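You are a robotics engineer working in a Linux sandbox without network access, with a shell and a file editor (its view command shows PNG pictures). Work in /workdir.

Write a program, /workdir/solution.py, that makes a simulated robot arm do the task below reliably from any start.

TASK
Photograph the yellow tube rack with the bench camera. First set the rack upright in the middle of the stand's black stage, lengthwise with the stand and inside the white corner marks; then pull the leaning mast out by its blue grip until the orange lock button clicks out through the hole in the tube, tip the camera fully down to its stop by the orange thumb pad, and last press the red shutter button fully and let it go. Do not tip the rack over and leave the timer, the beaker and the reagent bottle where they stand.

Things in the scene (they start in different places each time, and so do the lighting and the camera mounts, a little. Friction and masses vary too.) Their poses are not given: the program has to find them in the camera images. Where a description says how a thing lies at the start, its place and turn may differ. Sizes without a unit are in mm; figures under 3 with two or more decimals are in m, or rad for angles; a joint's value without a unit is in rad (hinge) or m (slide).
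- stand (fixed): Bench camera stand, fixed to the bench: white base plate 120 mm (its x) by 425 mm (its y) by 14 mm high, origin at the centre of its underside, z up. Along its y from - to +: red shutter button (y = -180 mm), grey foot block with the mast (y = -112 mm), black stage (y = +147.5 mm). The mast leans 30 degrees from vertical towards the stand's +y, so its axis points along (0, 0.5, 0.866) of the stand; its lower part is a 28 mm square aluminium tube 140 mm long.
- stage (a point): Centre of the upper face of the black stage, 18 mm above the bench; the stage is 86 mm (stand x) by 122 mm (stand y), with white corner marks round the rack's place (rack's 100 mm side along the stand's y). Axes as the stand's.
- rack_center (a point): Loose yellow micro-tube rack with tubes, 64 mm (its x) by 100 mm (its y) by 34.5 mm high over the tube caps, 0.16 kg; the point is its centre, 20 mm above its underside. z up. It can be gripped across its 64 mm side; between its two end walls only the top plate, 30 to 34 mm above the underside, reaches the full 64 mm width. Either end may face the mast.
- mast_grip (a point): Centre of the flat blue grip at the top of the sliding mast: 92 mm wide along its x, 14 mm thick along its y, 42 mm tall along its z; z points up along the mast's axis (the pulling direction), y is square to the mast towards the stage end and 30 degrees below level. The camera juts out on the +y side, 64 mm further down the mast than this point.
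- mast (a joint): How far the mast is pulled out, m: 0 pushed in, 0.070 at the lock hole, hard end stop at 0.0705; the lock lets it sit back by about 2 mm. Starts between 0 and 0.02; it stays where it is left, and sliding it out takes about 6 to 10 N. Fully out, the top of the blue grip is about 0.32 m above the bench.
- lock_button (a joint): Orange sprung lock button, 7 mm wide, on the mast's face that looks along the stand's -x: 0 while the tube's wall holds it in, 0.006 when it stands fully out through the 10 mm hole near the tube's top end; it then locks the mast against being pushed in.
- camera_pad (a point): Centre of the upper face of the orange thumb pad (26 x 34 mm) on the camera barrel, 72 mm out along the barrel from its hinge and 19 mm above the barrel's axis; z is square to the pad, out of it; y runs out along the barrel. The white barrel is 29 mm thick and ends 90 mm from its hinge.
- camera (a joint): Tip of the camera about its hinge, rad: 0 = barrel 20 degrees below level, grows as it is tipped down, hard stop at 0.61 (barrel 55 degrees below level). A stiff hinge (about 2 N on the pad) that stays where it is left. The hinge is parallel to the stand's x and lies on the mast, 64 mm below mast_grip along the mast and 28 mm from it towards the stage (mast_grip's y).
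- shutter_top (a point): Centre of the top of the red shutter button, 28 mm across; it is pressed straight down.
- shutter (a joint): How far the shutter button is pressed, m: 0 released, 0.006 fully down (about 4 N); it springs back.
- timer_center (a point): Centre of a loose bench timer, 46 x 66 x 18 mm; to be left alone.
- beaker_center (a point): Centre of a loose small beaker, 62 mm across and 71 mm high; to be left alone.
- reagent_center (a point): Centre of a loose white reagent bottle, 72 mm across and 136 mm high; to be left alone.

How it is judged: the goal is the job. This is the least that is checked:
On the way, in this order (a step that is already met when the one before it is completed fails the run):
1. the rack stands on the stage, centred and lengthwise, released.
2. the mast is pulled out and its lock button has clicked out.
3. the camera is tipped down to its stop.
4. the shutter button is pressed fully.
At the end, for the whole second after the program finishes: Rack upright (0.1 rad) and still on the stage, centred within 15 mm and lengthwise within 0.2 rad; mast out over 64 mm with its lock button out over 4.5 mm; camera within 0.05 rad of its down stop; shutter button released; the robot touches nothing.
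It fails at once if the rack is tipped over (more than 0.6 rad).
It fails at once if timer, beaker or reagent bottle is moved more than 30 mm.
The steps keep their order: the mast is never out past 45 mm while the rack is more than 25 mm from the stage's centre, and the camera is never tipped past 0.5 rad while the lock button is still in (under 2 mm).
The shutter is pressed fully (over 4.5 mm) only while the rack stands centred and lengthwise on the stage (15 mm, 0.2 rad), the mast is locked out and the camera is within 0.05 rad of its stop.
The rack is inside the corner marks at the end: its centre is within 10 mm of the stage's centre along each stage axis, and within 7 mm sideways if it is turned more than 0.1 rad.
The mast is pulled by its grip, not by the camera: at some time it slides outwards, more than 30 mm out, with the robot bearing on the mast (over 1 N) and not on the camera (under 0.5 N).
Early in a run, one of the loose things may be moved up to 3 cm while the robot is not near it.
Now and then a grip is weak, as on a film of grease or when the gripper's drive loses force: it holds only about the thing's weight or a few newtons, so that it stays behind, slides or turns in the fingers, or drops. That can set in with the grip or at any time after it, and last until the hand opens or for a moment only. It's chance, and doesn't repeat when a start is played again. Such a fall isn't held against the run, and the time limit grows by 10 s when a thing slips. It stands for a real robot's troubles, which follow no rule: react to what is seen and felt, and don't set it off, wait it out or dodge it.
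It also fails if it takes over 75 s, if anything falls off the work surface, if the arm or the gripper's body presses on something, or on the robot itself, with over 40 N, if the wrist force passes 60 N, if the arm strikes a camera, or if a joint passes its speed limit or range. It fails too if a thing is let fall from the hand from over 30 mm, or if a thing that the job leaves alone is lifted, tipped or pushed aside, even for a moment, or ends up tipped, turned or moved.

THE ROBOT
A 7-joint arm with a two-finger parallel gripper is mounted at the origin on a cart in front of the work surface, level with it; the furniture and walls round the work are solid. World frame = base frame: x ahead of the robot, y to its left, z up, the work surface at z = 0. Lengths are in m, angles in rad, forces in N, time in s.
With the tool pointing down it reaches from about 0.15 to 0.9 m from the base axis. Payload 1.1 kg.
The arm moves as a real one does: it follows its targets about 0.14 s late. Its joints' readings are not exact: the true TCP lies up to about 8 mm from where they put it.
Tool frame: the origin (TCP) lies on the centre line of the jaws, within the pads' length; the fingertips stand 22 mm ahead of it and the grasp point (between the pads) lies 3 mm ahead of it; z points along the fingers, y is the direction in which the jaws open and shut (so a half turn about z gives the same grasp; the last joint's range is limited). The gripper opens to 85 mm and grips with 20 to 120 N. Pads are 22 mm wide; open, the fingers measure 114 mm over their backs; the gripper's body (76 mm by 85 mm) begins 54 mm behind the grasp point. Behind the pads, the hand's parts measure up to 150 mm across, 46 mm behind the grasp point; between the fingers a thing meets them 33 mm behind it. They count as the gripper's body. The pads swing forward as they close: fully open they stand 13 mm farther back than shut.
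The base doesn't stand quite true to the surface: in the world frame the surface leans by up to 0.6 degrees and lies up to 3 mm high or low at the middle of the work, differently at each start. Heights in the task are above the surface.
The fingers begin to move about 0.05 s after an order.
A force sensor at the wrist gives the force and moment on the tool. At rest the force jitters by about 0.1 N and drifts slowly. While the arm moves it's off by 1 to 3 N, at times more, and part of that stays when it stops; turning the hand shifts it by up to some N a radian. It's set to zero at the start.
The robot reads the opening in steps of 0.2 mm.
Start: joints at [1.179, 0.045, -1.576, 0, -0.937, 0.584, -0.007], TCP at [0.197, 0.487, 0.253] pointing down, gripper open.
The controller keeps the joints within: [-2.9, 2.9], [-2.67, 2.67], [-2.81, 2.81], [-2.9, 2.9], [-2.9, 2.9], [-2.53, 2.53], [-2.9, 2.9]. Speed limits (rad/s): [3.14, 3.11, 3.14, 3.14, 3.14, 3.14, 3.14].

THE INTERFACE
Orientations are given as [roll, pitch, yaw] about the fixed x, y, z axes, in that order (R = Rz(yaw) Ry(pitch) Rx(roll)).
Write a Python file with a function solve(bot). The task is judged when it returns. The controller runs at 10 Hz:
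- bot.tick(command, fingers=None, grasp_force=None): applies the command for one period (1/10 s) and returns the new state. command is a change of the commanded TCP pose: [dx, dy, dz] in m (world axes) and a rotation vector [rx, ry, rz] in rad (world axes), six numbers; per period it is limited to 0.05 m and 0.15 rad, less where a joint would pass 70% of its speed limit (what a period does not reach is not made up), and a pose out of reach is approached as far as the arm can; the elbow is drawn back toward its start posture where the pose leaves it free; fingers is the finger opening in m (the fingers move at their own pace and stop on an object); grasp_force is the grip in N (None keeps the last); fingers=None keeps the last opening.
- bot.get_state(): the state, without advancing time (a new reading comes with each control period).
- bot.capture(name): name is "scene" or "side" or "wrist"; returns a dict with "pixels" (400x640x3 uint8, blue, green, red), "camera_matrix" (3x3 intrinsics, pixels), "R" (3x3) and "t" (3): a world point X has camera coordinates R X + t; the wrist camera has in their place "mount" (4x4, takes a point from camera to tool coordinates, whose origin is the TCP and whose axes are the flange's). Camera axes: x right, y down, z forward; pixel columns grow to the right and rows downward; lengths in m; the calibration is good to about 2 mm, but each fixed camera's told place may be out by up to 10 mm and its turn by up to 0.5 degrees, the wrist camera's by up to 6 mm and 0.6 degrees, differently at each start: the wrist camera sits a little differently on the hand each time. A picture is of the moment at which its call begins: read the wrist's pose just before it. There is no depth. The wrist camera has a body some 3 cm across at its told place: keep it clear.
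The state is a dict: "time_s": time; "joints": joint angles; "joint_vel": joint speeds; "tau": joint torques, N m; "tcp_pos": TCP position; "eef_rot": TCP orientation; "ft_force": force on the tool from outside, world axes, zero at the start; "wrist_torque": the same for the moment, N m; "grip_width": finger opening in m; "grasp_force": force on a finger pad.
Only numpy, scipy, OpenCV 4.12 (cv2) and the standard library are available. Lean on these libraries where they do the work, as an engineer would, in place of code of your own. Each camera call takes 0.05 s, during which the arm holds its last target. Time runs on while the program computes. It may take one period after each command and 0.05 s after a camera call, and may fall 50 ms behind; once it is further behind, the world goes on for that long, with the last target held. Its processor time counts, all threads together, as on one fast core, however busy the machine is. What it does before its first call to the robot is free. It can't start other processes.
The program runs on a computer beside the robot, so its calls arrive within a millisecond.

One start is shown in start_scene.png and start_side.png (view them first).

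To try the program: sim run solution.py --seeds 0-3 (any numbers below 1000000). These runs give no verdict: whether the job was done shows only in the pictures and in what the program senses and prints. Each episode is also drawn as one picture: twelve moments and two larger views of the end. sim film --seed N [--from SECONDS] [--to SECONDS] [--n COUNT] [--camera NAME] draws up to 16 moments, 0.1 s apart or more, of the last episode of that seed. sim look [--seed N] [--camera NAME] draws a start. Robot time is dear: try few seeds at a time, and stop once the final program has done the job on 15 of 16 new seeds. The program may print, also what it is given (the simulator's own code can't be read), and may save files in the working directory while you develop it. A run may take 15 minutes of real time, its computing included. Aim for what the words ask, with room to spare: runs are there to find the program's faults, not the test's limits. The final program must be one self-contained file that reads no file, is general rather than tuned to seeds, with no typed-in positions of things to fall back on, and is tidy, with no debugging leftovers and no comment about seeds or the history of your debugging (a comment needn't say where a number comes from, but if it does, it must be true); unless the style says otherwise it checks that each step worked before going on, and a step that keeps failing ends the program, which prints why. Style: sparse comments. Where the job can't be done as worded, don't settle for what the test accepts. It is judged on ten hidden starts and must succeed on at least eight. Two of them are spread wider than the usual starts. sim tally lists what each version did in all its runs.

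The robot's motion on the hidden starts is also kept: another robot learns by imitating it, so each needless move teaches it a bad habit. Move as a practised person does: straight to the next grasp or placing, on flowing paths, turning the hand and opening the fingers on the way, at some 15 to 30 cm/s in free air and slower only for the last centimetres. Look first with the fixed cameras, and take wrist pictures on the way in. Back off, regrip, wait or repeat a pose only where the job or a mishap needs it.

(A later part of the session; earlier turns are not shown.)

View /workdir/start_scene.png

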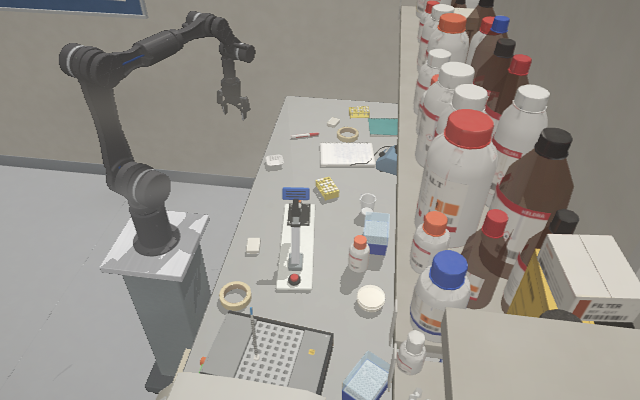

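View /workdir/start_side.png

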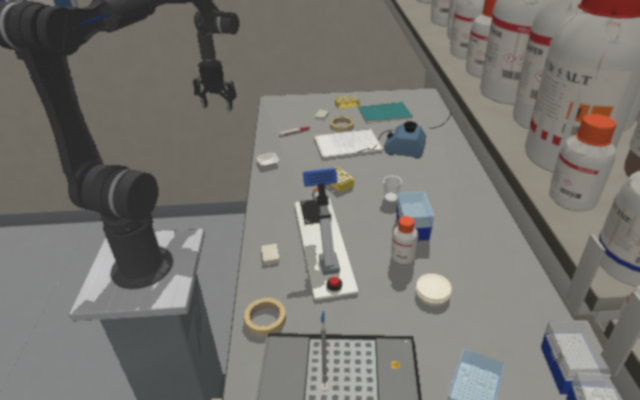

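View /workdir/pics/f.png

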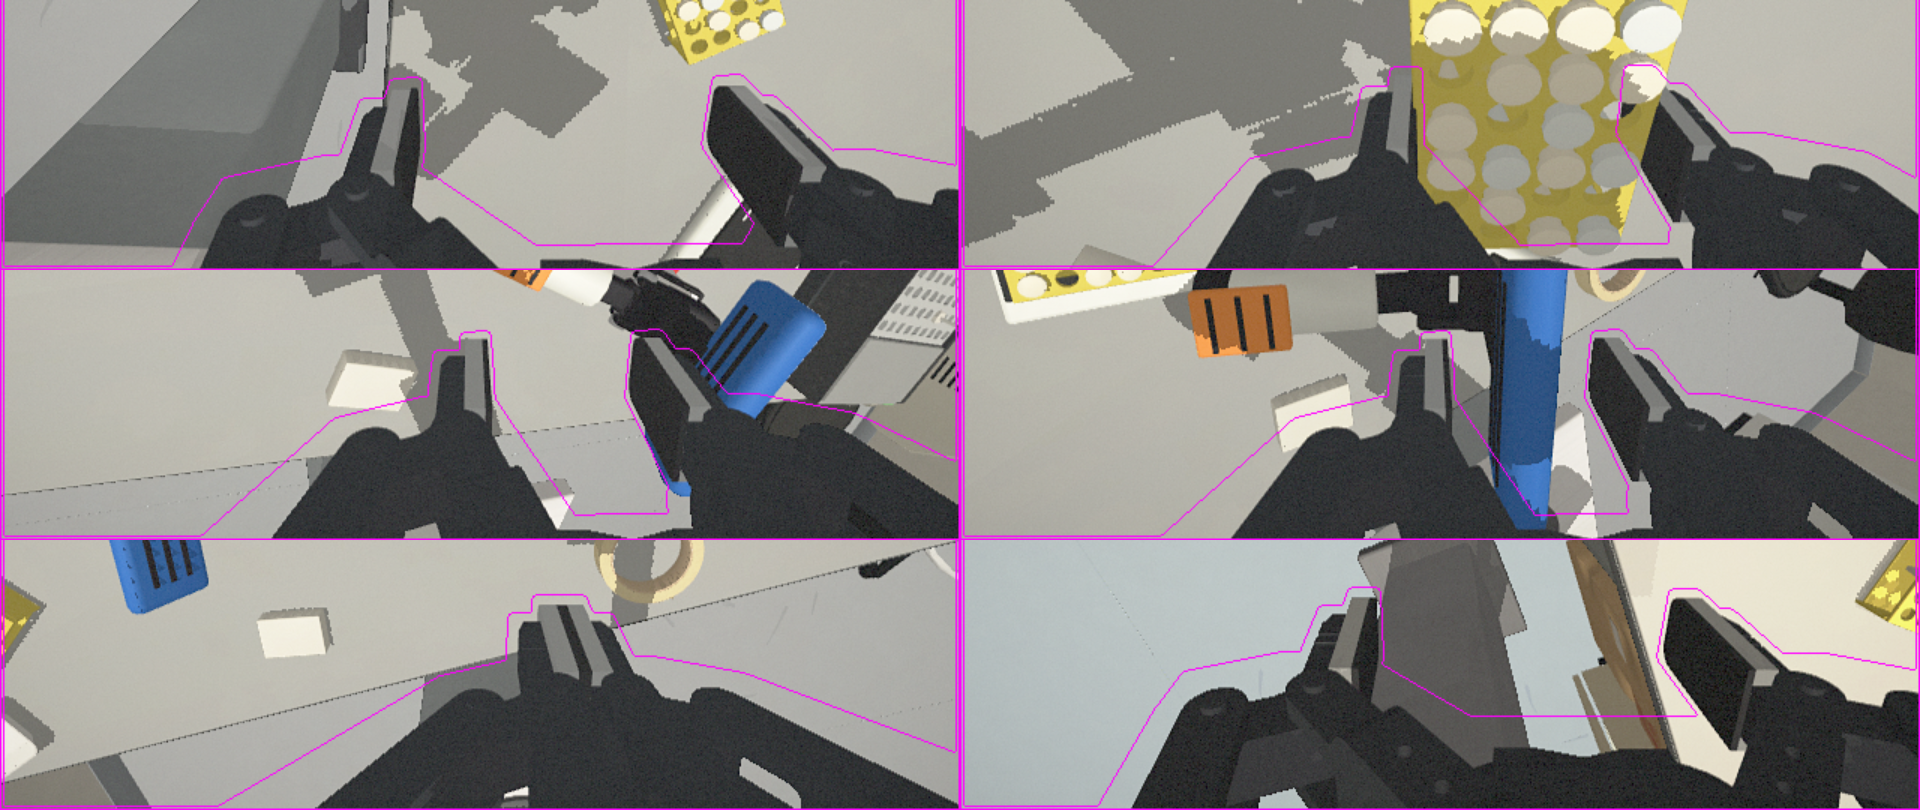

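```bash
cd /workdir; cat > ed.py <<'E'
s=open('solution.py').read()
def rep(a,b):
    global s
    assert s.count(a)==1,(s.count(a),a); s=s.replace(a,b)
def between(a,b,new):
    global s
    i=s.index(a);j=s.index(b,i);s=s[:i]+new+s[j:]
def save(): open('solution.py','w').write(s)
E
cat > ed3.py <<'E'
from ed import *
rep('''box((-0.014, inner, tip - 0.046), (0.014, inner + 0.016, tip - 0.037)),
                       box((-0.014, inner, tip - 0.055), (0.014, inner + 0.034, tip - 0.044)),''','''box((-0.013, inner, tip - 0.046), (0.013, inner + 0.016, tip - 0.039)),
                       box((-0.013, inner, tip - 0.055), (0.013, inner + 0.034, tip - 0.046)),''')
rep('TURN_RATE = 1.25','TURN_RATE = 1.35')
between('    def close(self','    def open(','''    def close(self, squeeze):
        self.fingers(0.0, squeeze)
        for _ in range(10):
            self.tick()
            if self.state["grasp_force"] > squeeze / 2 or self.width < 0.003:
                break

''')
between('    def feel(self','# ---------------------------------------------------------------- the job','''    def feel(self, direction, free, limit, threshold, zero, speed, watch=None):
        """Go briskly for free, then creep up to limit; True once the resistance passes threshold."""
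        start = self.lead

        def resisted():
            return (zero - self.force) @ direction > threshold

        def stop():
            return resisted() or (self.position - start[:3]) @ direction > limit or (watch and watch())

        for distance, pace in ((free, speed), (limit + 0.008, CREEP)):
            if distance > 0 and not self.move(shifted(start, distance * direction), pace, stop):
                break
        self.halt(self.command[:3] + direction * ((self.position - self.command[:3]) @ direction))
        return resisted()


''')
between('    def carry_rack(self','    def let_go_of_rack','''    def carry_rack(self):
        arm = self.arm

        def minding(every):
            look = self.looking("rack", "stage", every=every)
            return lambda: self.rack_lost() or look()

        def stage_found():
            return self.doubt() < 0.008

        clearance = 0.022
        lifted = arm.lead
        lifted[2] = max(self.rack_release(clearance)[2], lifted[2] + 0.01) + 0.006
        if not (arm.move(lifted, APPROACH, minding(4))
                and arm.move(lambda: self.rack_release(clearance), TRAVEL * 0.85, minding(4))):
            return False
        if not stage_found():
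            # The rack hides the stage until the hand is right over it.
            mind = minding(2)
            arm.move(shifted(arm.lead, -0.03 * self.stand.axes[:, 1]), 0.02, lambda: mind() or stage_found())
            if not (stage_found() or self.rack_lost()):
                raise StepFailed("the wrist camera cannot find the stage")
        if self.rack_lost() or not arm.move(lambda: self.rack_release(0.008), 0.05, self.rack_lost):
            return False
        self.look("rack", "stage")
        arm.tick(self.rack_release(0.005))
        arm.feel(-EZ, 0, 0.015, 4.5, arm.force, CREEP, self.rack_lost)
        return not self.rack_lost()

''')
rep('arm.close(50)','arm.close(45)')
rep('arm.close(40, comply)','arm.close(40)')
rep('stopped = arm.feel(axis, left - 0.008, left + 0.02, 17, zero, 0.09, comply)','stopped = arm.feel(axis, left - 0.007, left + 0.02, 17, zero, 0.1, comply)')
rep('locked = arm.feel(-axis, 0, 0.007, 14, zero, CREEP, comply)','locked = arm.feel(-axis, 0.004, 0.0045, 11, zero, 0.04, comply)')
save()
E
python3 ed3.py; ./dev.sh 0-0; python3 show.py 0 tlp | awk '$1+0>4 || /\(/'
```

View /workdir/pics/f.png

```text
seed 0: ran (27.5 s)
  peaks (forces smoothed over 0.04 s; joint_speed as a share of its limit): {'wrist_N': 21.15, 'joint_speed': 0.39}
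  printed:
      feel t=6.7 carry_rack True free=0.0 went=5.4 F=11.2
      placed True [ 0.1  0.4 32.4] 0.001
      feel t=12.1 pull_mast True free=62.5 went=71.3 F=20.5
      feel t=12.8 pull_mast True free=4.0 went=2.5 F=13.3
      feel t=16.6 tip_camera True free=44.5 went=53.1 F=10.0
      feel t=20.3 press_shutter True free=23.0 went=24.6 F=9.6
    The shutter did not reach its stop; pressing again.
      feel t=22.1 press_shutter True free=23.0 went=25.1 F=17.0
    The shutter did not reach its stop; pressing again.
      feel t=23.8 press_shutter True free=23.0 went=25.1 F=16.8
    The shutter did not reach its stop; pressing again.
      feel t=25.6 press_shutter True free=23.0 went=25.1 F=16.7
    The shutter did not reach its stop; pressing again.
    Stopped: the shutter could not be pressed fully.
    TAG 1799225149733492458 maxcpu 0.023
seed 0 drawn, picture: /workdir/pics/film_27_0.png
1 run
 4.05 [-112.7  290.6   84. ] v=17.0 rot=0.07 [-3.7 -1.1 -3. ] 62.5 49 move carry_rack place_rack
 4.15 [-98.4 274.4  83.4] v=21.6 rot=0.07 [-3.  -1.6 -3.2] 62.5 49 move carry_rack place_rack
 4.25 [-83.1 257.9  82.9] v=22.5 rot=0.07 [-2.5 -1.6 -2.4] 62.5 49 move carry_rack place_rack
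 4.40 [-64.1 237.3  82.7] v=18.7 rot=0.07 [-3.2 -0.3 -2.9] 62.5 49 move carry_rack place_rack
 4.50 [-53.7 223.6  82.6] v=17.3 rot=0.07 [-2.3 -0.1 -3. ] 62.5 49 move carry_rack place_rack
 4.60 [-40.2 206.5  82. ] v=21.8 rot=0.07 [-1.6  0.  -3. ] 62.5 49 move carry_rack place_rack
 4.70 [-25.5 189.9  81.6] v=22.2 rot=0.06 [-1.3 -1.3 -2.6] 62.5 49 move carry_rack place_rack
 4.85 [ -9.4 171.5  80.7] v=16.3 rot=0.03 [-0.5 -1.2 -3.3] 62.5 49 move carry_rack place_rack
 4.95 [ -3.3 164.6  80.1] v= 9.3 rot=0.01 [-0.3 -0.3 -3.2] 62.5 49 move carry_rack place_rack
 5.10 [  1.  158.3  79.3] v= 5.1 rot=0.00 [-1.  -0.6 -3.5] 62.5 49 move carry_rack place_rack
 5.20 [  1.9 157.1  79.4] v= 1.4 rot=0.00 [-1.  -0.6 -3.2] 62.5 49 move carry_rack place_rack
 5.35 [  1.9 155.   78.5] v= 1.5 rot=0.00 [-0.6  0.3 -2.6] 62.5 49 move carry_rack place_rack
 5.45 [  1.  152.8  77.1] v= 2.8 rot=0.00 [-0.8 -0.4 -2.8] 62.5 49 move carry_rack place_rack
 5.55 [  0.5 150.9  75.6] v= 2.5 rot=0.00 [-0.6 -0.2 -2.4] 62.5 49 move carry_rack place_rack
 5.65 [ -0.3 149.   73. ] v= 3.3 rot=0.01 [-1.4 -0.4 -2.8] 62.5 49 move carry_rack place_rack
 5.80 [  0.6 147.6  69.8] v= 2.4 rot=0.00 [-0.8 -0.2 -3. ] 62.5 49 carry_rack place_rack
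 5.90 [  1.3 147.4  68. ] v= 2.0 rot=0.00 [-0.6 -0.6 -2.5] 62.5 49 move feel feel
 6.00 [  1.5 146.8  64.7] v= 3.3 rot=0.00 [-0.3  0.2 -2.6] 62.5 49 move feel feel
 6.10 [  1.1 146.2  61.1] v= 3.7 rot=0.00 [-0.9  0.3 -3.1] 62.5 49 move feel feel
 6.20 [  1.  146.   58.5] v= 2.6 rot=0.00 [-0.7 -0.2 -3. ] 62.5 49 move feel feel
 6.30 [  1.  146.   56.8] v= 1.7 rot=0.00 [-1.  -0.4 -3.1] 62.5 49 move feel feel
 6.40 [  1.1 146.   55.6] v= 1.3 rot=0.00 [-0.8 -0.3 -3.1] 62.5 49 move feel feel
 6.50 [  1.1 146.1  54.4] v= 1.2 rot=0.00 [-1.  -0.2 -2.9] 62.5 49 move feel feel
 6.60 [  1.1 146.   53.1] v= 1.2 rot=0.00 [-0.9 -0.1 -0.1] 62.5 50 move feel feel
 6.70 [  1.1 146.   53. ] v= 0.1 rot=0.00 [-3.5 -0.2  8.2] 62.5 50 move feel feel
 6.80 [  1.5 146.3  52.2] v= 1.0 rot=0.00 [-0.8 -0.  -0.4] 68.3 0 open let_go_of_rack place_rack
 6.90 [  1.3 146.1  50.8] v= 1.5 rot=0.00 [-1.2 -0.4 -0.7] 81.8 0 open let_go_of_rack place_rack
 7.00 [  1.2 146.   50.5] v= 0.3 rot=0.00 [-1.1  0.1 -0.9] 85.1 0 move let_go_of_rack place_rack
 7.10 [  1.1 145.9  50.6] v= 0.1 rot=0.00 [-0.8  0.3 -1.8] 85.1 0 move let_go_of_rack place_rack
 7.20 [ -0.9 143.9  56.8] v= 6.8 rot=0.00 [-1.4 -0.3 -2.5] 85.1 0 move let_go_of_rack place_rack
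 7.30 [  0.1 144.1  73.9] v=17.2 rot=0.00 [-0.9 -0.6 -2.2] 85.1 0 move let_go_of_rack place_rack
 7.40 [  2.2 145.3  96.8] v=23.0 rot=0.00 [-0.8 -0.3 -0.4] 85.1 0 move let_go_of_rack place_rack
 7.55 [  3.  148.  125.3] v=19.0 rot=0.02 [-0.3  0.4 -1.2] 79.5 0 move extend_mast
 7.65 [  0.7 147.7 139.8] v=14.7 rot=0.07 [-1.1 -0.9 -1.6] 65.8 0 move extend_mast
 7.75 [ -0.6 147.7 156.1] v=16.4 rot=0.11 [-1.2 -0.  -0.9] 51.1 0 move extend_mast
 7.90 [  0.  144.3 174.8] v=12.7 rot=0.13 [ 0.2  0.7 -1. ] 44.9 0 move extend_mast
 8.00 [ -0.8 140.  184.6] v=10.7 rot=0.13 [ 0.2 -0.6 -1.7] 44.9 0 move extend_mast
 8.10 [ -0.8 135.5 196.5] v=12.7 rot=0.13 [ 1.7 -0.2 -1.3] 44.9 0 move extend_mast
 8.25 [ -0.4 130.5 212.1] v=11.0 rot=0.13 [ 2.8 -1.1 -1.7] 44.9 0 move extend_mast
 8.35 [ -1.  126.1 222.2] v=11.0 rot=0.13 [ 2.5 -2.2 -1.5] 44.9 0 move extend_mast
 8.45 [ -0.8 121.7 234.7] v=13.2 rot=0.13 [ 2.9 -1.7 -1.4] 44.9 0 move extend_mast
 8.60 [ -0.4 116.3 250.7] v=11.3 rot=0.13 [ 4.8 -2.2 -2.1] 44.9 0 move extend_mast
 8.70 [ -0.8 110.5 259.5] v=10.6 rot=0.12 [ 4.7 -2.7 -1.4] 44.9 0 move extend_mast
 8.80 [ -0.8 101.7 269.4] v=13.3 rot=0.11 [ 5.6 -2.5 -1.7] 44.9 0 move extend_mast
 8.95 [ -0.6  87.6 282.7] v=12.9 rot=0.10 [ 4.2 -4.2 -1.8] 44.9 0 move extend_mast
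 9.05 [  0.6  76.  291.6] v=14.7 rot=0.08 [ 5.1 -4.6 -0.6] 44.9 0 move extend_mast
 9.20 [  1.5  58.6 300.4] v=13.0 rot=0.05 [ 6.2 -4.9 -0.6] 44.9 0 move extend_mast
 9.30 [  0.8  49.1 300.5] v= 9.5 rot=0.02 [ 5.6 -5.2 -0.3] 44.9 0 move extend_mast
 9.40 [  1.4  40.2 294.5] v=10.8 rot=0.00 [ 5.5 -5.3  0.5] 44.9 0 move extend_mast
 9.50 [  0.6  31.4 283.7] v=13.9 rot=0.00 [ 5.3 -5.1 -0.5] 44.9 0 move extend_mast
 9.60 [  0.8  24.5 272.1] v=13.5 rot=0.00 [ 6.7 -5.3  0.2] 44.9 0 move extend_mast
 9.70 [  1.3  18.1 261.3] v=12.5 rot=0.00 [ 6.1 -5.  -0.9] 44.9 0 finish extend_mast
 9.80 [  1.4  12.7 252.3] v=10.5 rot=0.00 [ 5.9 -4.9 -0.7] 44.9 0 finish extend_mast
 9.90 [  1.5   9.1 246.2] v= 7.1 rot=0.00 [ 5.4 -5.1 -0.9] 44.9 0 finish extend_mast
10.00 [  1.8   7.6 243.5] v= 3.1 rot=0.00 [ 5.9 -5.3 -1. ] 39.1 0 close pull_mast extend_mast
10.10 [  2.    7.5 243. ] v= 0.6 rot=0.00 [ 5.8 -5.1 -0.5] 24.2 0 close pull_mast extend_mast
10.20 [  2.2   7.3 243.1] v= 0.2 rot=0.00 [ 3.8 -5.8  0.4] 13.5 45 close pull_mast extend_mast
10.30 [  2.2   7.4 243.1] v= 0.0 rot=0.00 [ 4.6 -5.2 -0.2] 13.5 45 move feel feel
10.40 [  2.1   7.3 243.1] v= 0.1 rot=0.00 [ 4.9 -5.  -0.7] 13.5 45 move feel feel
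10.50 [  2.2   7.9 244.4] v= 1.4 rot=0.00 [  5.5  -2.8 -10.9] 13.5 44 move feel feel
10.60 [  2.2  11.8 251.1] v= 7.7 rot=0.00 [  3.2  -3.2 -10.4] 13.5 44 move feel feel
10.70 [  2.2  17.1 260.3] v=10.6 rot=0.00 [ 3.3 -2.4 -9.9] 13.5 44 move feel feel
10.80 [  2.1  22.  268.8] v= 9.8 rot=0.00 [ 3.4 -4.9 -9.4] 13.5 44 move feel feel
10.90 [  2.1  26.4 276.4] v= 8.8 rot=0.00 [ 5.1 -6.4 -8.5] 13.5 44 move feel feel
11.00 [  2.1  30.7 283.7] v= 8.5 rot=0.00 [ 5.4 -7.8 -7.9] 13.5 44 move feel feel
11.10 [  2.1  34.5 290.4] v= 7.7 rot=0.00 [ 5.5 -9.6 -6.8] 13.5 44 move feel feel
11.20 [  2.1  37.2 295.1] v= 5.5 rot=0.00 [ 4.5 -8.6 -6.7] 13.5 44 move feel feel
11.30 [  2.1  38.8 297.8] v= 3.1 rot=0.00 [ 4.7 -9.4 -6.2] 13.5 44 move feel feel
11.40 [  2.1  39.5 299.1] v= 1.5 rot=0.00 [ 5.4 -9.3 -6.3] 13.5 44 move feel feel
11.50 [  2.1  40.1 300.1] v= 1.2 rot=0.00 [ 6.1 -8.6 -6.9] 13.5 44 move feel feel
11.60 [  2.1  40.7 301.2] v= 1.2 rot=0.00 [ 6.7 -8.4 -6.7] 13.5 44 move feel feel
11.70 [  2.   41.3 302.3] v= 1.3 rot=0.00 [ 7.4 -7.6 -5.5] 13.5 44 move feel feel
11.80 [  2.1  42.  303.5] v= 1.4 rot=0.00 [ 7.8 -7.5 -5.3] 13.5 44 move feel feel
11.90 [  2.   42.3 304. ] v= 0.6 rot=0.00 [ 8.4 -9.6 -9.2] 13.5 43 move feel feel
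12.00 [  2.   42.4 304. ] v= 0.0 rot=0.00 [  9.  -12.5 -14.4] 13.5 42 move feel feel
12.10 [  2.   42.4 304. ] v= 0.0 rot=0.00 [  9.5 -15.  -18.8] 13.5 42 move feel feel
12.20 [  2.1  42.4 304. ] v= 0.0 rot=0.00 [  8.5 -15.  -17.4] 13.5 42 move feel feel
12.30 [  2.1  42.4 304. ] v= 0.0 rot=0.00 [  7.2 -14.7 -15. ] 13.5 42 move feel feel
12.40 [  2.1  42.4 303.9] v= 0.1 rot=0.00 [ 3.5 -9.9  0.4] 13.5 44 move feel feel
12.50 [  2.1  42.1 303.3] v= 0.7 rot=0.00 [ 4.7 -9.8  3. ] 13.5 45 move feel feel
12.60 [  2.1  41.4 302.2] v= 1.3 rot=0.00 [  5.6 -10.1   3.8] 13.5 45 move feel feel
12.70 [  2.1  41.3 302. ] v= 0.2 rot=0.00 [ 3.6 -5.8  9.2] 13.5 46 move feel feel
12.80 [  2.1  41.2 301.8] v= 0.2 rot=0.00 [ 2.7 -2.9 13.2] 13.5 47 move feel feel
12.90 [  2.6  41.5 301.2] v= 0.8 rot=0.00 [ 6.1 -4.4 -1.2] 19.3 0 open extend_mast
13.00 [  2.8  41.5 301.2] v= 0.2 rot=0.00 [ 6.1 -4.9 -0.6] 33.9 0 open extend_mast
13.10 [  2.5  41.5 301.9] v= 0.7 rot=0.00 [ 5.9 -4.8 -1. ] 35.0 0 move tip_camera
13.25 [  2.9  42.4 306.2] v= 3.0 rot=0.00 [ 5.8 -5.4 -1.1] 35.0 0 move tip_camera
13.35 [  3.2  46.6 313.4] v= 8.3 rot=0.00 [ 6.3 -5.4 -0.7] 35.0 0 move tip_camera
13.50 [  3.8  58.4 327.1] v=12.1 rot=0.00 [ 5.8 -4.9 -0.8] 35.0 0 move tip_camera
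13.60 [  3.1  67.2 335.7] v=12.4 rot=0.00 [ 5.8 -5.1 -0.8] 35.0 0 move tip_camera
13.75 [  2.3  81.1 342.3] v=10.3 rot=0.00 [ 5.7 -5.1  0. ] 35.0 0 move tip_camera
13.85 [  2.2  91.1 339.7] v=10.4 rot=0.00 [ 5.5 -5.2  0.3] 29.2 0 move tip_camera
14.00 [  2.  105.6 329.4] v=11.9 rot=0.00 [ 5.8 -4.5  0.1] 6.6 0 move tip_camera
14.10 [  1.9 112.5 321.2] v=10.7 rot=0.00 [ 5.5 -4.8  0.3] 0.0 0 move tip_camera
14.25 [  2.7 121.8 307.4] v=11.1 rot=0.00 [ 6.1 -4.9 -0.1] 0.0 0 move tip_camera
14.35 [  3.1 125.7 295.5] v=12.5 rot=0.00 [ 6.2 -4.8 -0.2] 0.0 0 move tip_camera
14.50 [  2.  129.1 276.8] v=12.7 rot=0.00 [ 5.7 -4.3 -0.3] 0.0 0 move tip_camera
14.60 [  2.3 129.4 267.3] v= 9.5 rot=0.00 [ 6.  -4.4 -0.4] 0.0 0 move tip_camera
14.75 [  0.9 127.4 254.8] v= 8.6 rot=0.00 [ 5.6 -5.  -0.3] 0.0 0 move feel feel
14.85 [  1.4 124.1 246.7] v= 8.7 rot=0.00 [ 5.6 -5.  -0.8] 0.0 0 move feel feel
14.95 [  1.4 119.7 238.4] v= 9.4 rot=0.00 [ 5.6 -5.2 -1. ] 0.0 0 move feel feel
15.05 [  1.7 116.4 232.5] v= 6.8 rot=0.00 [ 5.3 -3.7  1. ] 0.0 1 move feel feel
15.15 [  1.9 114.6 227.5] v= 5.3 rot=0.00 [ 4.5 -2.6  0.3] 0.0 1 move feel feel
15.25 [  2.1 112.4 222.2] v= 5.7 rot=0.00 [ 5.6 -2.2  0.3] 0.0 1 move feel feel
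15.35 [  2.2 110.1 216.4] v= 6.2 rot=0.00 [ 5.8 -2.  -0.2] -0.0 1 move feel feel
15.45 [  2.2 107.7 210.7] v= 6.2 rot=0.00 [ 6.1 -1.1  0. ] -0.0 1 move feel feel
15.55 [  2.2 105.4 205.7] v= 5.4 rot=0.00 [ 6.8 -3.1 -0.5] -0.0 1 move feel feel
15.65 [  2.1 103.6 202.3] v= 3.9 rot=0.00 [ 8.2 -3.9  0.2] -0.0 1 move feel feel
15.75 [  2.  102.4 200.1] v= 2.4 rot=0.00 [ 7.8 -4.2  0.7] -0.0 1 move feel feel
15.85 [  1.9 101.8 198.9] v= 1.3 rot=0.00 [ 6.5 -4.4  1.2] 0.0 1 move feel feel
15.95 [  1.7 101.4 197.9] v= 1.1 rot=0.00 [ 6.1 -4.3  1.3] 0.0 1 move feel feel
16.05 [  1.8 101.1 196.9] v= 1.0 rot=0.00 [ 5.6 -4.7  1.2] 0.0 1 move feel feel
16.15 [  1.8 100.9 195.9] v= 1.1 rot=0.00 [ 5.6 -4.6  1.1] 0.0 1 move feel feel
16.25 [  1.9 100.5 194.9] v= 1.1 rot=0.00 [ 5.7 -4.7  1.5] 0.0 1 move feel feel
16.35 [  1.9 100.2 193.4] v= 1.5 rot=0.00 [ 5.5 -4.8  1.5] 0.0 1 move feel feel
16.45 [  1.9  99.8 191.9] v= 1.6 rot=0.00 [ 5.8 -3.6  5.5] 0.0 2 move feel feel
16.55 [  2.   99.7 191.6] v= 0.3 rot=0.00 [ 4.9 -2.5  9.6] 0.0 4 move feel feel
16.65 [  2.   99.6 191.4] v= 0.2 rot=0.00 [ 5.  -2.3 11.3] 0.0 4 move tip_camera
16.80 [  2.4 100.1 193. ] v= 1.1 rot=0.00 [ 6.2 -4.6 -1.4] 0.0 0 move tip_camera
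16.90 [  1.9 101.6 202.2] v= 9.3 rot=0.00 [ 6.6 -5.1 -1.4] 0.0 0 move tip_camera
17.00 [  1.9 107.3 219.9] v=18.6 rot=0.01 [ 5.8 -5.1 -1.1] 0.0 0 move press_shutter
17.10 [  2.6 112.5 243.3] v=24.0 rot=0.02 [ 6.4 -4.1 -0.4] 0.0 0 move press_shutter
17.20 [  2.8 114.1 268.6] v=25.4 rot=0.03 [ 6.4 -4.9 -1.1] 0.0 0 move press_shutter
17.30 [  2.  111.5 294.8] v=26.3 rot=0.03 [ 4.7 -4.2 -0.4] 0.0 0 move press_shutter
17.40 [  2.4 102.5 318.5] v=25.4 rot=0.03 [ 5.  -4.6 -0.8] 0.0 0 move press_shutter
17.50 [  2.9  87.3 338.8] v=25.3 rot=0.03 [ 5.6 -3.8  0.3] 0.0 0 move press_shutter
17.60 [  3.4  65.7 350.7] v=24.7 rot=0.03 [ 5.8 -3.9 -1.1] 0.0 0 move press_shutter
17.70 [  3.4  39.9 357.3] v=26.7 rot=0.02 [ 4.9 -5.  -0.1] 0.0 0 move press_shutter
17.85 [  3.3   8.1 360.3] v=21.3 rot=0.02 [ 6.  -4.  -0.1] 0.0 0 move press_shutter
17.95 [  3.8  -8.3 353.5] v=17.8 rot=0.02 [ 5.4 -3.4  1.2] 0.0 0 move press_shutter
18.05 [  2.6 -26.7 339.3] v=23.2 rot=0.02 [ 5.2 -5.1  0.5] 0.0 0 move press_shutter
18.20 [  1.4 -46.9 314.6] v=21.3 rot=0.02 [ 5.4 -5.6 -0.7] 0.0 0 move press_shutter
18.30 [  2.6 -58.2 297.5] v=20.6 rot=0.02 [ 6.8 -4.4  0.5] 0.0 0 move press_shutter
18.40 [  2.3 -72.9 276.7] v=25.4 rot=0.02 [ 5.9 -4.2 -0.1] 0.0 0 move press_shutter
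18.55 [  1.2 -92.1 250. ] v=21.9 rot=0.02 [ 4.9 -4.4  0.4] 0.0 0 move press_shutter
18.65 [   2.7 -103.4  233.2] v=20.3 rot=0.02 [ 5.5 -3.9 -0.6] 0.0 0 move press_shutter
18.75 [   2.5 -117.9  212.5] v=25.2 rot=0.02 [ 6.1 -4.9  0.1] 0.0 0 move press_shutter
18.90 [   1.9 -136.7  187.5] v=20.9 rot=0.02 [ 5.7 -4.2  0. ] 0.0 0 move press_shutter
19.00 [   3.6 -147.8  171.2] v=19.7 rot=0.02 [ 5.9 -5.5  0.1] 0.0 0 move press_shutter
19.15 [   2.  -163.8  145.7] v=20.1 rot=0.01 [ 5.5 -5.5  0.1] 0.0 0 move press_shutter
19.25 [   2.8 -170.2  131. ] v=16.1 rot=0.00 [ 5.2 -5.   0. ] 0.0 0 move press_shutter
19.40 [   0.8 -176.2  111.6] v=13.6 rot=0.00 [ 5.6 -5.3 -0.9] 0.0 0 move press_shutter
19.50 [   1.6 -177.1  101.9] v= 9.8 rot=0.00 [ 6.  -4.4  0.1] 0.0 0 move feel feel
19.60 [   1.1 -177.9   90.9] v=11.1 rot=0.00 [ 6.2 -4.2 -0.7] 0.0 0 move feel feel
19.70 [   0.2 -178.4   81. ] v=10.0 rot=0.00 [ 6.  -4.9 -0.8] 0.0 0 move feel feel
19.80 [  -0.  -178.6   73.3] v= 7.7 rot=0.00 [ 5.6 -4.3 -0.3] 0.0 0 move feel feel
19.90 [   0.1 -178.5   67.4] v= 5.9 rot=0.00 [ 5.3 -4.8 -0.2] 0.0 0 move feel feel
20.00 [   0.3 -178.9   62.3] v= 5.0 rot=0.00 [ 6.  -4.4 -0.3] 0.0 0 move feel feel
20.10 [   0.3 -179.    58.7] v= 3.7 rot=0.00 [ 5.4 -3.6  2. ] 0.0 1 move feel feel
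20.20 [   0.3 -179.    56.4] v= 2.3 rot=0.00 [ 4.8 -2.6  3.3] 0.0 2 move feel feel
20.30 [   0.4 -179.    55.1] v= 1.3 rot=0.00 [ 3.3 -1.   8.6] 0.0 4 move feel feel
20.40 [   0.4 -179.    54.9] v= 0.2 rot=0.00 [ 2.  -0.5 14.3] 0.0 7 move press_shutter
20.50 [   0.4 -179.    55.1] v= 0.2 rot=0.00 [ 2.9 -1.5  6.7] 0.0 4 move press_shutter
20.60 [   0.1 -179.3   58.4] v= 3.3 rot=0.00 [ 8.3 -3.1  1.2] 0.0 1 move press_shutter
20.70 [  -2.2 -180.3   67.9] v= 9.9 rot=0.00 [ 5.7 -4.5 -1.2] 0.0 0 finish press_shutter
20.80 [  -0.7 -180.6   80.5] v=12.7 rot=0.00 [ 5.8 -5.1  0.1] 0.0 0 finish press_shutter
20.90 [   0.9 -180.7   90.1] v= 9.7 rot=0.00 [ 5.9 -4.7 -0.3] 0.0 0 finish press_shutter
21.05 [   0.9 -180.7   94.7] v= 3.0 rot=0.00 [ 5.8 -4.6  0.2] 0.0 0 move press_shutter
21.15 [   0.8 -180.3   94.6] v= 0.4 rot=0.00 [ 6.  -4.3 -0.1] 0.0 0 move feel feel
21.25 [   1.5 -180.1   92.4] v= 2.3 rot=0.00 [ 6.3 -4.5  0.6] 0.0 0 move feel feel
21.35 [   2.  -179.7   84.7] v= 7.8 rot=0.00 [ 6.1 -4.8  0.4] 0.0 0 move feel feel
21.45 [   0.5 -179.5   75.4] v= 9.4 rot=0.00 [ 5.7 -4.6 -0.5] 0.0 0 move feel feel
21.55 [  -0.1 -179.4   68.1] v= 7.4 rot=0.00 [ 5.1 -4.3 -0.3] 0.0 0 move feel feel
21.65 [  -0.2 -179.1   62.6] v= 5.5 rot=0.00 [ 5.7 -4.  -0.3] 0.0 0 move feel feel
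21.75 [  -0.1 -179.    58.9] v= 3.8 rot=0.00 [ 5.4 -4.6  1.8] -0.0 1 move feel feel
21.85 [  -0.1 -179.1   56.6] v= 2.2 rot=0.00 [ 5.1 -3.9  3.4] -0.0 2 move feel feel
21.95 [  -0.1 -179.1   55.2] v= 1.5 rot=0.00 [ 3.9 -2.9  4.6] 0.0 2 move feel feel
22.05 [  -0.  -179.1   54.8] v= 0.4 rot=0.00 [ 0.9 -1.3 17.1] -0.0 8 move feel feel
22.15 [   0.  -179.1   54.7] v= 0.1 rot=0.00 [ 0.  -0.9 19.7] -0.0 10 move press_shutter
22.25 [  -0.  -179.1   55. ] v= 0.3 rot=0.00 [ 1.5 -2.5  9.1] 0.0 5 move press_shutter
22.35 [  -0.3 -179.3   58.1] v= 3.1 rot=0.00 [ 6.9 -1.9  1.3] 0.0 1 move press_shutter
22.45 [  -2.3 -180.1   67.6] v= 9.8 rot=0.00 [ 5.3 -4.3 -0.6] 0.0 0 finish press_shutter
22.55 [  -0.9 -180.4   80.3] v=12.8 rot=0.00 [ 5.7 -4.9 -0.6] 0.0 0 finish press_shutter
22.65 [   0.6 -180.5   90.1] v= 9.9 rot=0.00 [ 5.6 -4.9  0.5] 0.0 0 finish press_shutter
22.80 [   0.7 -180.6   94.8] v= 3.1 rot=0.00 [ 6.  -4.3  0. ] 0.0 0 move press_shutter
22.90 [   0.6 -180.2   94.7] v= 0.4 rot=0.00 [ 6.  -4.3 -0.1] 0.0 0 move feel feel
23.00 [   1.3 -180.1   92.6] v= 2.3 rot=0.00 [ 5.5 -4.9  0.6] 0.0 0 move feel feel
23.10 [   1.9 -179.6   84.7] v= 7.8 rot=0.00 [ 5.5 -4.2  0.2] 0.0 0 move feel feel
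23.20 [   0.5 -179.5   75.5] v= 9.4 rot=0.00 [ 4.9 -4.4 -0.2] 0.0 0 move feel feel
23.30 [  -0.2 -179.3   68.2] v= 7.4 rot=0.00 [ 5.9 -4.4  0. ] 0.0 0 move feel feel
23.40 [  -0.2 -179.    62.7] v= 5.5 rot=0.00 [ 5.9 -4.6 -0.1] 0.0 0 move feel feel
23.50 [  -0.2 -178.9   58.9] v= 3.8 rot=0.00 [ 5.4 -4.7  1.7] -0.0 1 move feel feel
23.60 [  -0.1 -179.    56.7] v= 2.2 rot=0.00 [ 5.  -3.7  2.9] 0.0 2 move feel feel
23.70 [  -0.1 -179.    55.2] v= 1.4 rot=0.00 [ 3.7 -2.9  4.2] 0.0 2 move feel feel
23.80 [  -0.1 -179.    54.8] v= 0.5 rot=0.00 [ 1.  -1.  16.8] 0.0 8 move feel feel
23.90 [  -0.  -179.    54.7] v= 0.1 rot=0.00 [ 0.3 -0.5 19.6] 0.0 10 move press_shutter
24.00 [  -0.1 -179.    55. ] v= 0.3 rot=0.00 [ 1.5 -2.2  9. ] 0.0 5 move press_shutter
24.10 [  -0.4 -179.2   58.1] v= 3.1 rot=0.00 [ 7.3 -2.3  1.2] 0.0 1 move press_shutter
24.20 [  -2.3 -180.1   67.6] v= 9.7 rot=0.00 [ 5.5 -4.7 -0.5] 0.0 0 finish press_shutter
24.30 [  -1.  -180.4   80.3] v=12.8 rot=0.00 [ 6.1 -4.6 -0.1] 0.0 0 finish press_shutter
24.40 [   0.6 -180.4   90.1] v= 9.9 rot=0.00 [ 5.8 -4.6  0.3] 0.0 0 finish press_shutter
24.55 [   0.7 -180.6   94.9] v= 3.2 rot=0.00 [ 5.9 -4.4 -0.1] 0.0 0 move press_shutter
24.65 [   0.6 -180.3   94.8] v= 0.3 rot=0.00 [ 5.4 -4.4  0.1] 0.0 0 move feel feel
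24.75 [   1.3 -180.    92.6] v= 2.3 rot=0.00 [ 5.3 -4.8  0.2] 0.0 0 move feel feel
24.85 [   1.9 -179.6   84.8] v= 7.8 rot=0.00 [ 6.2 -4.7 -0.3] 0.0 0 move feel feel
24.95 [   0.5 -179.5   75.6] v= 9.4 rot=0.00 [ 5.9 -4.6 -0.6] 0.0 0 move feel feel
25.05 [  -0.2 -179.3   68.2] v= 7.4 rot=0.00 [ 6.  -4.6 -0.5] 0.0 0 move feel feel
25.15 [  -0.1 -179.1   62.7] v= 5.5 rot=0.00 [ 5.8 -4.8 -0.4] 0.0 0 move feel feel
25.25 [  -0.1 -178.9   58.9] v= 3.8 rot=0.00 [ 6.  -6.1  1.9] -0.0 1 move feel feel
25.35 [  -0.1 -179.    56.7] v= 2.2 rot=0.00 [ 4.3 -4.5  2.9] -0.0 2 move feel feel
25.45 [  -0.1 -179.    55.3] v= 1.4 rot=0.00 [ 4.2 -3.3  3.7] 0.0 2 move feel feel
25.55 [  -0.  -179.    54.8] v= 0.5 rot=0.00 [ 1.3 -2.  16.6] -0.0 8 move feel feel
25.65 [  -0.1 -179.    54.7] v= 0.1 rot=0.00 [ 0.7 -1.4 19.3] -0.0 10 move press_shutter
25.75 [  -0.1 -179.    55. ] v= 0.3 rot=0.00 [ 1.8 -2.7  9.3] -0.0 5 move press_shutter
25.85 [  -0.3 -179.2   58.2] v= 3.1 rot=0.00 [ 7.3 -2.8  1.5] 0.0 1 move press_shutter
25.95 [  -2.3 -180.1   67.7] v= 9.8 rot=0.00 [ 5.7 -4.6 -0.2] 0.0 0 finish press_shutter
26.05 [  -0.9 -180.4   80.4] v=12.8 rot=0.00 [ 5.6 -5.1  0.2] 0.0 0 finish press_shutter
26.15 [   0.6 -180.5   90.2] v= 9.9 rot=0.00 [ 6.3 -5.1  0.1] 0.0 0 finish press_shutter
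0  0.45 ('rack', 'stage') ['rack'] [ 0.5539  0.09    0.      0.      0.     -0.2698  0.01    0.05  ] [12.  14.   4.1  7. ] [ 0.4713  0.47    0.027   0.0009 -0.0001  0.5731]
1  0.80 ('rack', 'stage') ['rack'] [ 0.5539  0.09    0.      0.      0.     -0.2698  0.01    0.05  ] [12.1 14.1  4.4  7. ] [ 0.4711  0.47    0.0271  0.0003 -0.      0.5722]
2  1.15 ('rack', 'stage') ['rack'] [ 0.5539  0.09    0.      0.      0.     -0.2698  0.01    0.05  ] [12.2 14.2  4.6  7. ] [ 0.4712  0.4701  0.027  -0.0015 -0.0018  0.5685]
3  1.50 ('rack', 'stage') ['rack'] [ 0.5539  0.09    0.      0.      0.     -0.2698  0.01    0.05  ] [12.3 14.2  4.8  7. ] [ 0.4709  0.4707  0.0271 -0.0028 -0.0071  0.5667]
4  1.75 ('rack',) ['rack'] [ 0.5539  0.09    0.      0.      0.     -0.2698  0.01    0.05  ] [12.3 14.3  4.9  7. ] [ 0.4697  0.4715  0.029  -0.0035 -0.0075  0.5682]
5  2.90 ('rack', 'stage') ['rack'] [ 0.5539  0.09    0.      0.      0.     -0.2698  0.01    0.05  ] [12.4 14.3  5.1  7. ] [ 0.4703  0.4725  0.0302 -0.0007  0.0105  0.5712]
6  3.35 ('rack', 'stage') ['rack'] [ 0.5539  0.09    0.      0.      0.     -0.2698  0.01    0.05  ] [12.4 14.4  5.2  7. ] [ 0.4698  0.4703  0.0547 -0.0115  0.0077  0.568 ]
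7  3.80 ('rack', 'stage') ['rack'] [ 0.5539  0.09    0.      0.      0.     -0.2698  0.01    0.05  ] [12.5 14.4  5.3  7. ] [0.4946 0.428  0.0811 0.0018 0.0107 0.4085]
8  4.25 ('rack', 'stage') ['rack'] [ 0.5539  0.09    0.      0.      0.     -0.2698  0.01    0.05  ] [12.6 14.5  5.6  7. ] [0.535  0.3479 0.0778 0.0107 0.0168 0.1306]
9  4.70 ('rack', 'stage') ['rack'] [ 0.5539  0.09    0.      0.      0.     -0.2698  0.01    0.05  ] [12.7 14.6  5.8  7. ] [ 0.5741  0.2676  0.0762  0.0134  0.0113 -0.1462]
10  4.95 ('rack', 'stage') ['rack'] [ 0.5539  0.09    0.      0.      0.     -0.2698  0.01    0.05  ] [12.7 14.6  5.8  7. ] [ 0.5894  0.2375  0.0743  0.0027  0.0088 -0.2453]
11  5.20 ('rack', 'stage') ['rack', 'stage'] [ 0.552   0.0752 -0.0027 -0.0012  0.002  -0.2492  0.01    0.05  ] [1.  0.4 2.  7. ] [ 0.5924  0.2293  0.0737 -0.0027  0.0132 -0.2708]
12  5.65 ('rack', 'stage') ['rack'] [ 0.552   0.0752 -0.0027 -0.0012  0.002  -0.2492  0.01    0.05  ] [1.1 0.7 2.1 7. ] [ 0.5883  0.2217  0.0671  0.0017  0.016  -0.2629]
13  7.40 ('rack', 'stage') ['rack', 'stage'] [ 0.5518  0.0753 -0.0026 -0.0026  0.0037 -0.25    0.01    0.05  ] [0.6 0.3 1.6 7. ] [ 0.5887  0.2187  0.0473 -0.0003  0.0128 -0.2495]
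14  7.75 ('grip', 'pad', 'stage') ['stage'] [ 0.5516  0.0751 -0.0026 -0.0029  0.0042 -0.2503  0.01    0.05  ] [0.6 0.4 1.6 7. ] 
15  8.10 ('grip', 'pad', 'stage') ['pad', 'stage'] [ 0.5516  0.0753 -0.0037  0.0015  0.0093 -0.2509  0.0008  0.0332] [0.5 0.4 1.7 2.2] 
16  8.45 ('grip', 'pad', 'stage') ['pad', 'stage'] [ 0.5519  0.0758 -0.004   0.0025  0.0078 -0.2516  0.0003  0.032 ] [0.5 0.3 1.6 2. ] 
17  8.80 ('grip', 'pad', 'stage') ['grip', 'pad', 'stage'] [ 0.5524  0.0764 -0.0039  0.0039  0.0072 -0.2519  0.0014  0.0432] [0.5 0.3 1.5 1.4] 
18  9.05 ('grip', 'pad') ['grip', 'pad'] [ 0.5526  0.0765 -0.0036  0.0013  0.008  -0.251   0.001   0.0422] [0.6 0.5 1.4 1.2] 
19 13.10 ('pad', 'grip') ['pad', 'grip'] [ 0.5526  0.0764 -0.0033  0.0008  0.0085 -0.2511  0.069   0.0395] [0.8 0.7 1.4 1.2] 
20 13.35 ('pad', 'grip') ['pad', 'grip'] [ 0.5526  0.0763 -0.0032  0.0007  0.0085 -0.2512  0.0689  0.0387] [0.8 0.8 1.4 1.2] 
21 13.60 ('pad', 'grip') ['pad', 'grip'] [ 0.5527  0.0762 -0.003  -0.0002  0.0089 -0.2509  0.0688  0.0385] [0.8 0.8 1.3 1.2] 
22 13.85 ('pad', 'grip') ['pad', 'grip'] [ 0.5526  0.0761 -0.003  -0.0004  0.0094 -0.2505  0.0688  0.0388] [0.9 0.8 1.3 1.2] 
23 14.10 ('pad', 'grip') ['pad', 'grip'] [ 0.5526  0.0759 -0.0028 -0.0014  0.0086 -0.2502  0.0687  0.0393] [0.9 0.8 1.2 1.2] 
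24 14.35 ('pad', 'grip') ['pad', 'grip'] [ 0.5529  0.0761 -0.0026 -0.0015  0.0074 -0.2499  0.0688  0.0396] [0.9 0.8 1.1 1.2] 
25 14.60 ('pad', 'grip') ['pad'] [ 0.5527  0.0757 -0.0025 -0.0009  0.0071 -0.2494  0.0688  0.0398] [0.9 0.9 1.2 1.2] 
26 16.65 ('pad',) ['pad'] [ 0.5527  0.0756 -0.0031 -0.0007  0.0075 -0.2492  0.0688  0.6267] [0.9 1.1 1.4 1.1] 
27 17.70 ('shutter',) ['shutter'] [ 0.5518  0.0756 -0.0028 -0.001   0.008  -0.2502  0.0688  0.6268] [1.1 1.4 2.1 1.1] 
28 18.05 ('shutter',) ['shutter'] [ 0.5516  0.0757 -0.0025 -0.0014  0.0081 -0.2504  0.0687  0.627 ] [1.2 1.2 2.3 1.1] 
29 18.40 ('shutter',) ['shutter'] [ 0.5519  0.0764 -0.0024 -0.0017  0.0084 -0.2503  0.0687  0.6274] [1.2 1.  2.4 1.1] 
30 18.75 ('shutter',) ['shutter'] [ 0.5517  0.0765 -0.0038 -0.0008  0.0083 -0.2505  0.0688  0.6265] [1.3 0.7 2.2 1.1] 
31 19.00 ('shutter',) ['shutter'] [ 0.5512  0.0765 -0.0055  0.0002  0.008  -0.2509  0.0689  0.6255] [1.2 0.5 1.9 1.1] 
32 19.25 ('shutter',) ['shutter'] [ 0.5508  0.0768 -0.006   0.0004  0.008  -0.251   0.069   0.6253] [1.2 0.4 1.6 1.1] 
33 20.90 ('shutter',) ['shutter'] [ 0.5507  0.0769 -0.0057  0.0004  0.0078 -0.2512  0.069   0.6253] [1.2 0.4 1.4 1.1] 
34 22.65 ('shutter',) ['shutter'] [ 0.5507  0.0769 -0.0057  0.0005  0.0076 -0.2513  0.069   0.6254] [1.1 0.3 1.3 1.1] 
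35 24.40 ('shutter',) ['shutter'] [ 0.5507  0.0769 -0.0056  0.0007  0.0075 -0.2513  0.069   0.6254] [1.1 0.3 1.3 1.1] 
36 26.15 ('shutter',) ['shutter'] [ 0.5508  0.0769 -0.0055  0.0008  0.0073 -0.2513  0.069   0.6255] [1.1 0.3 1.2 1.1]
```

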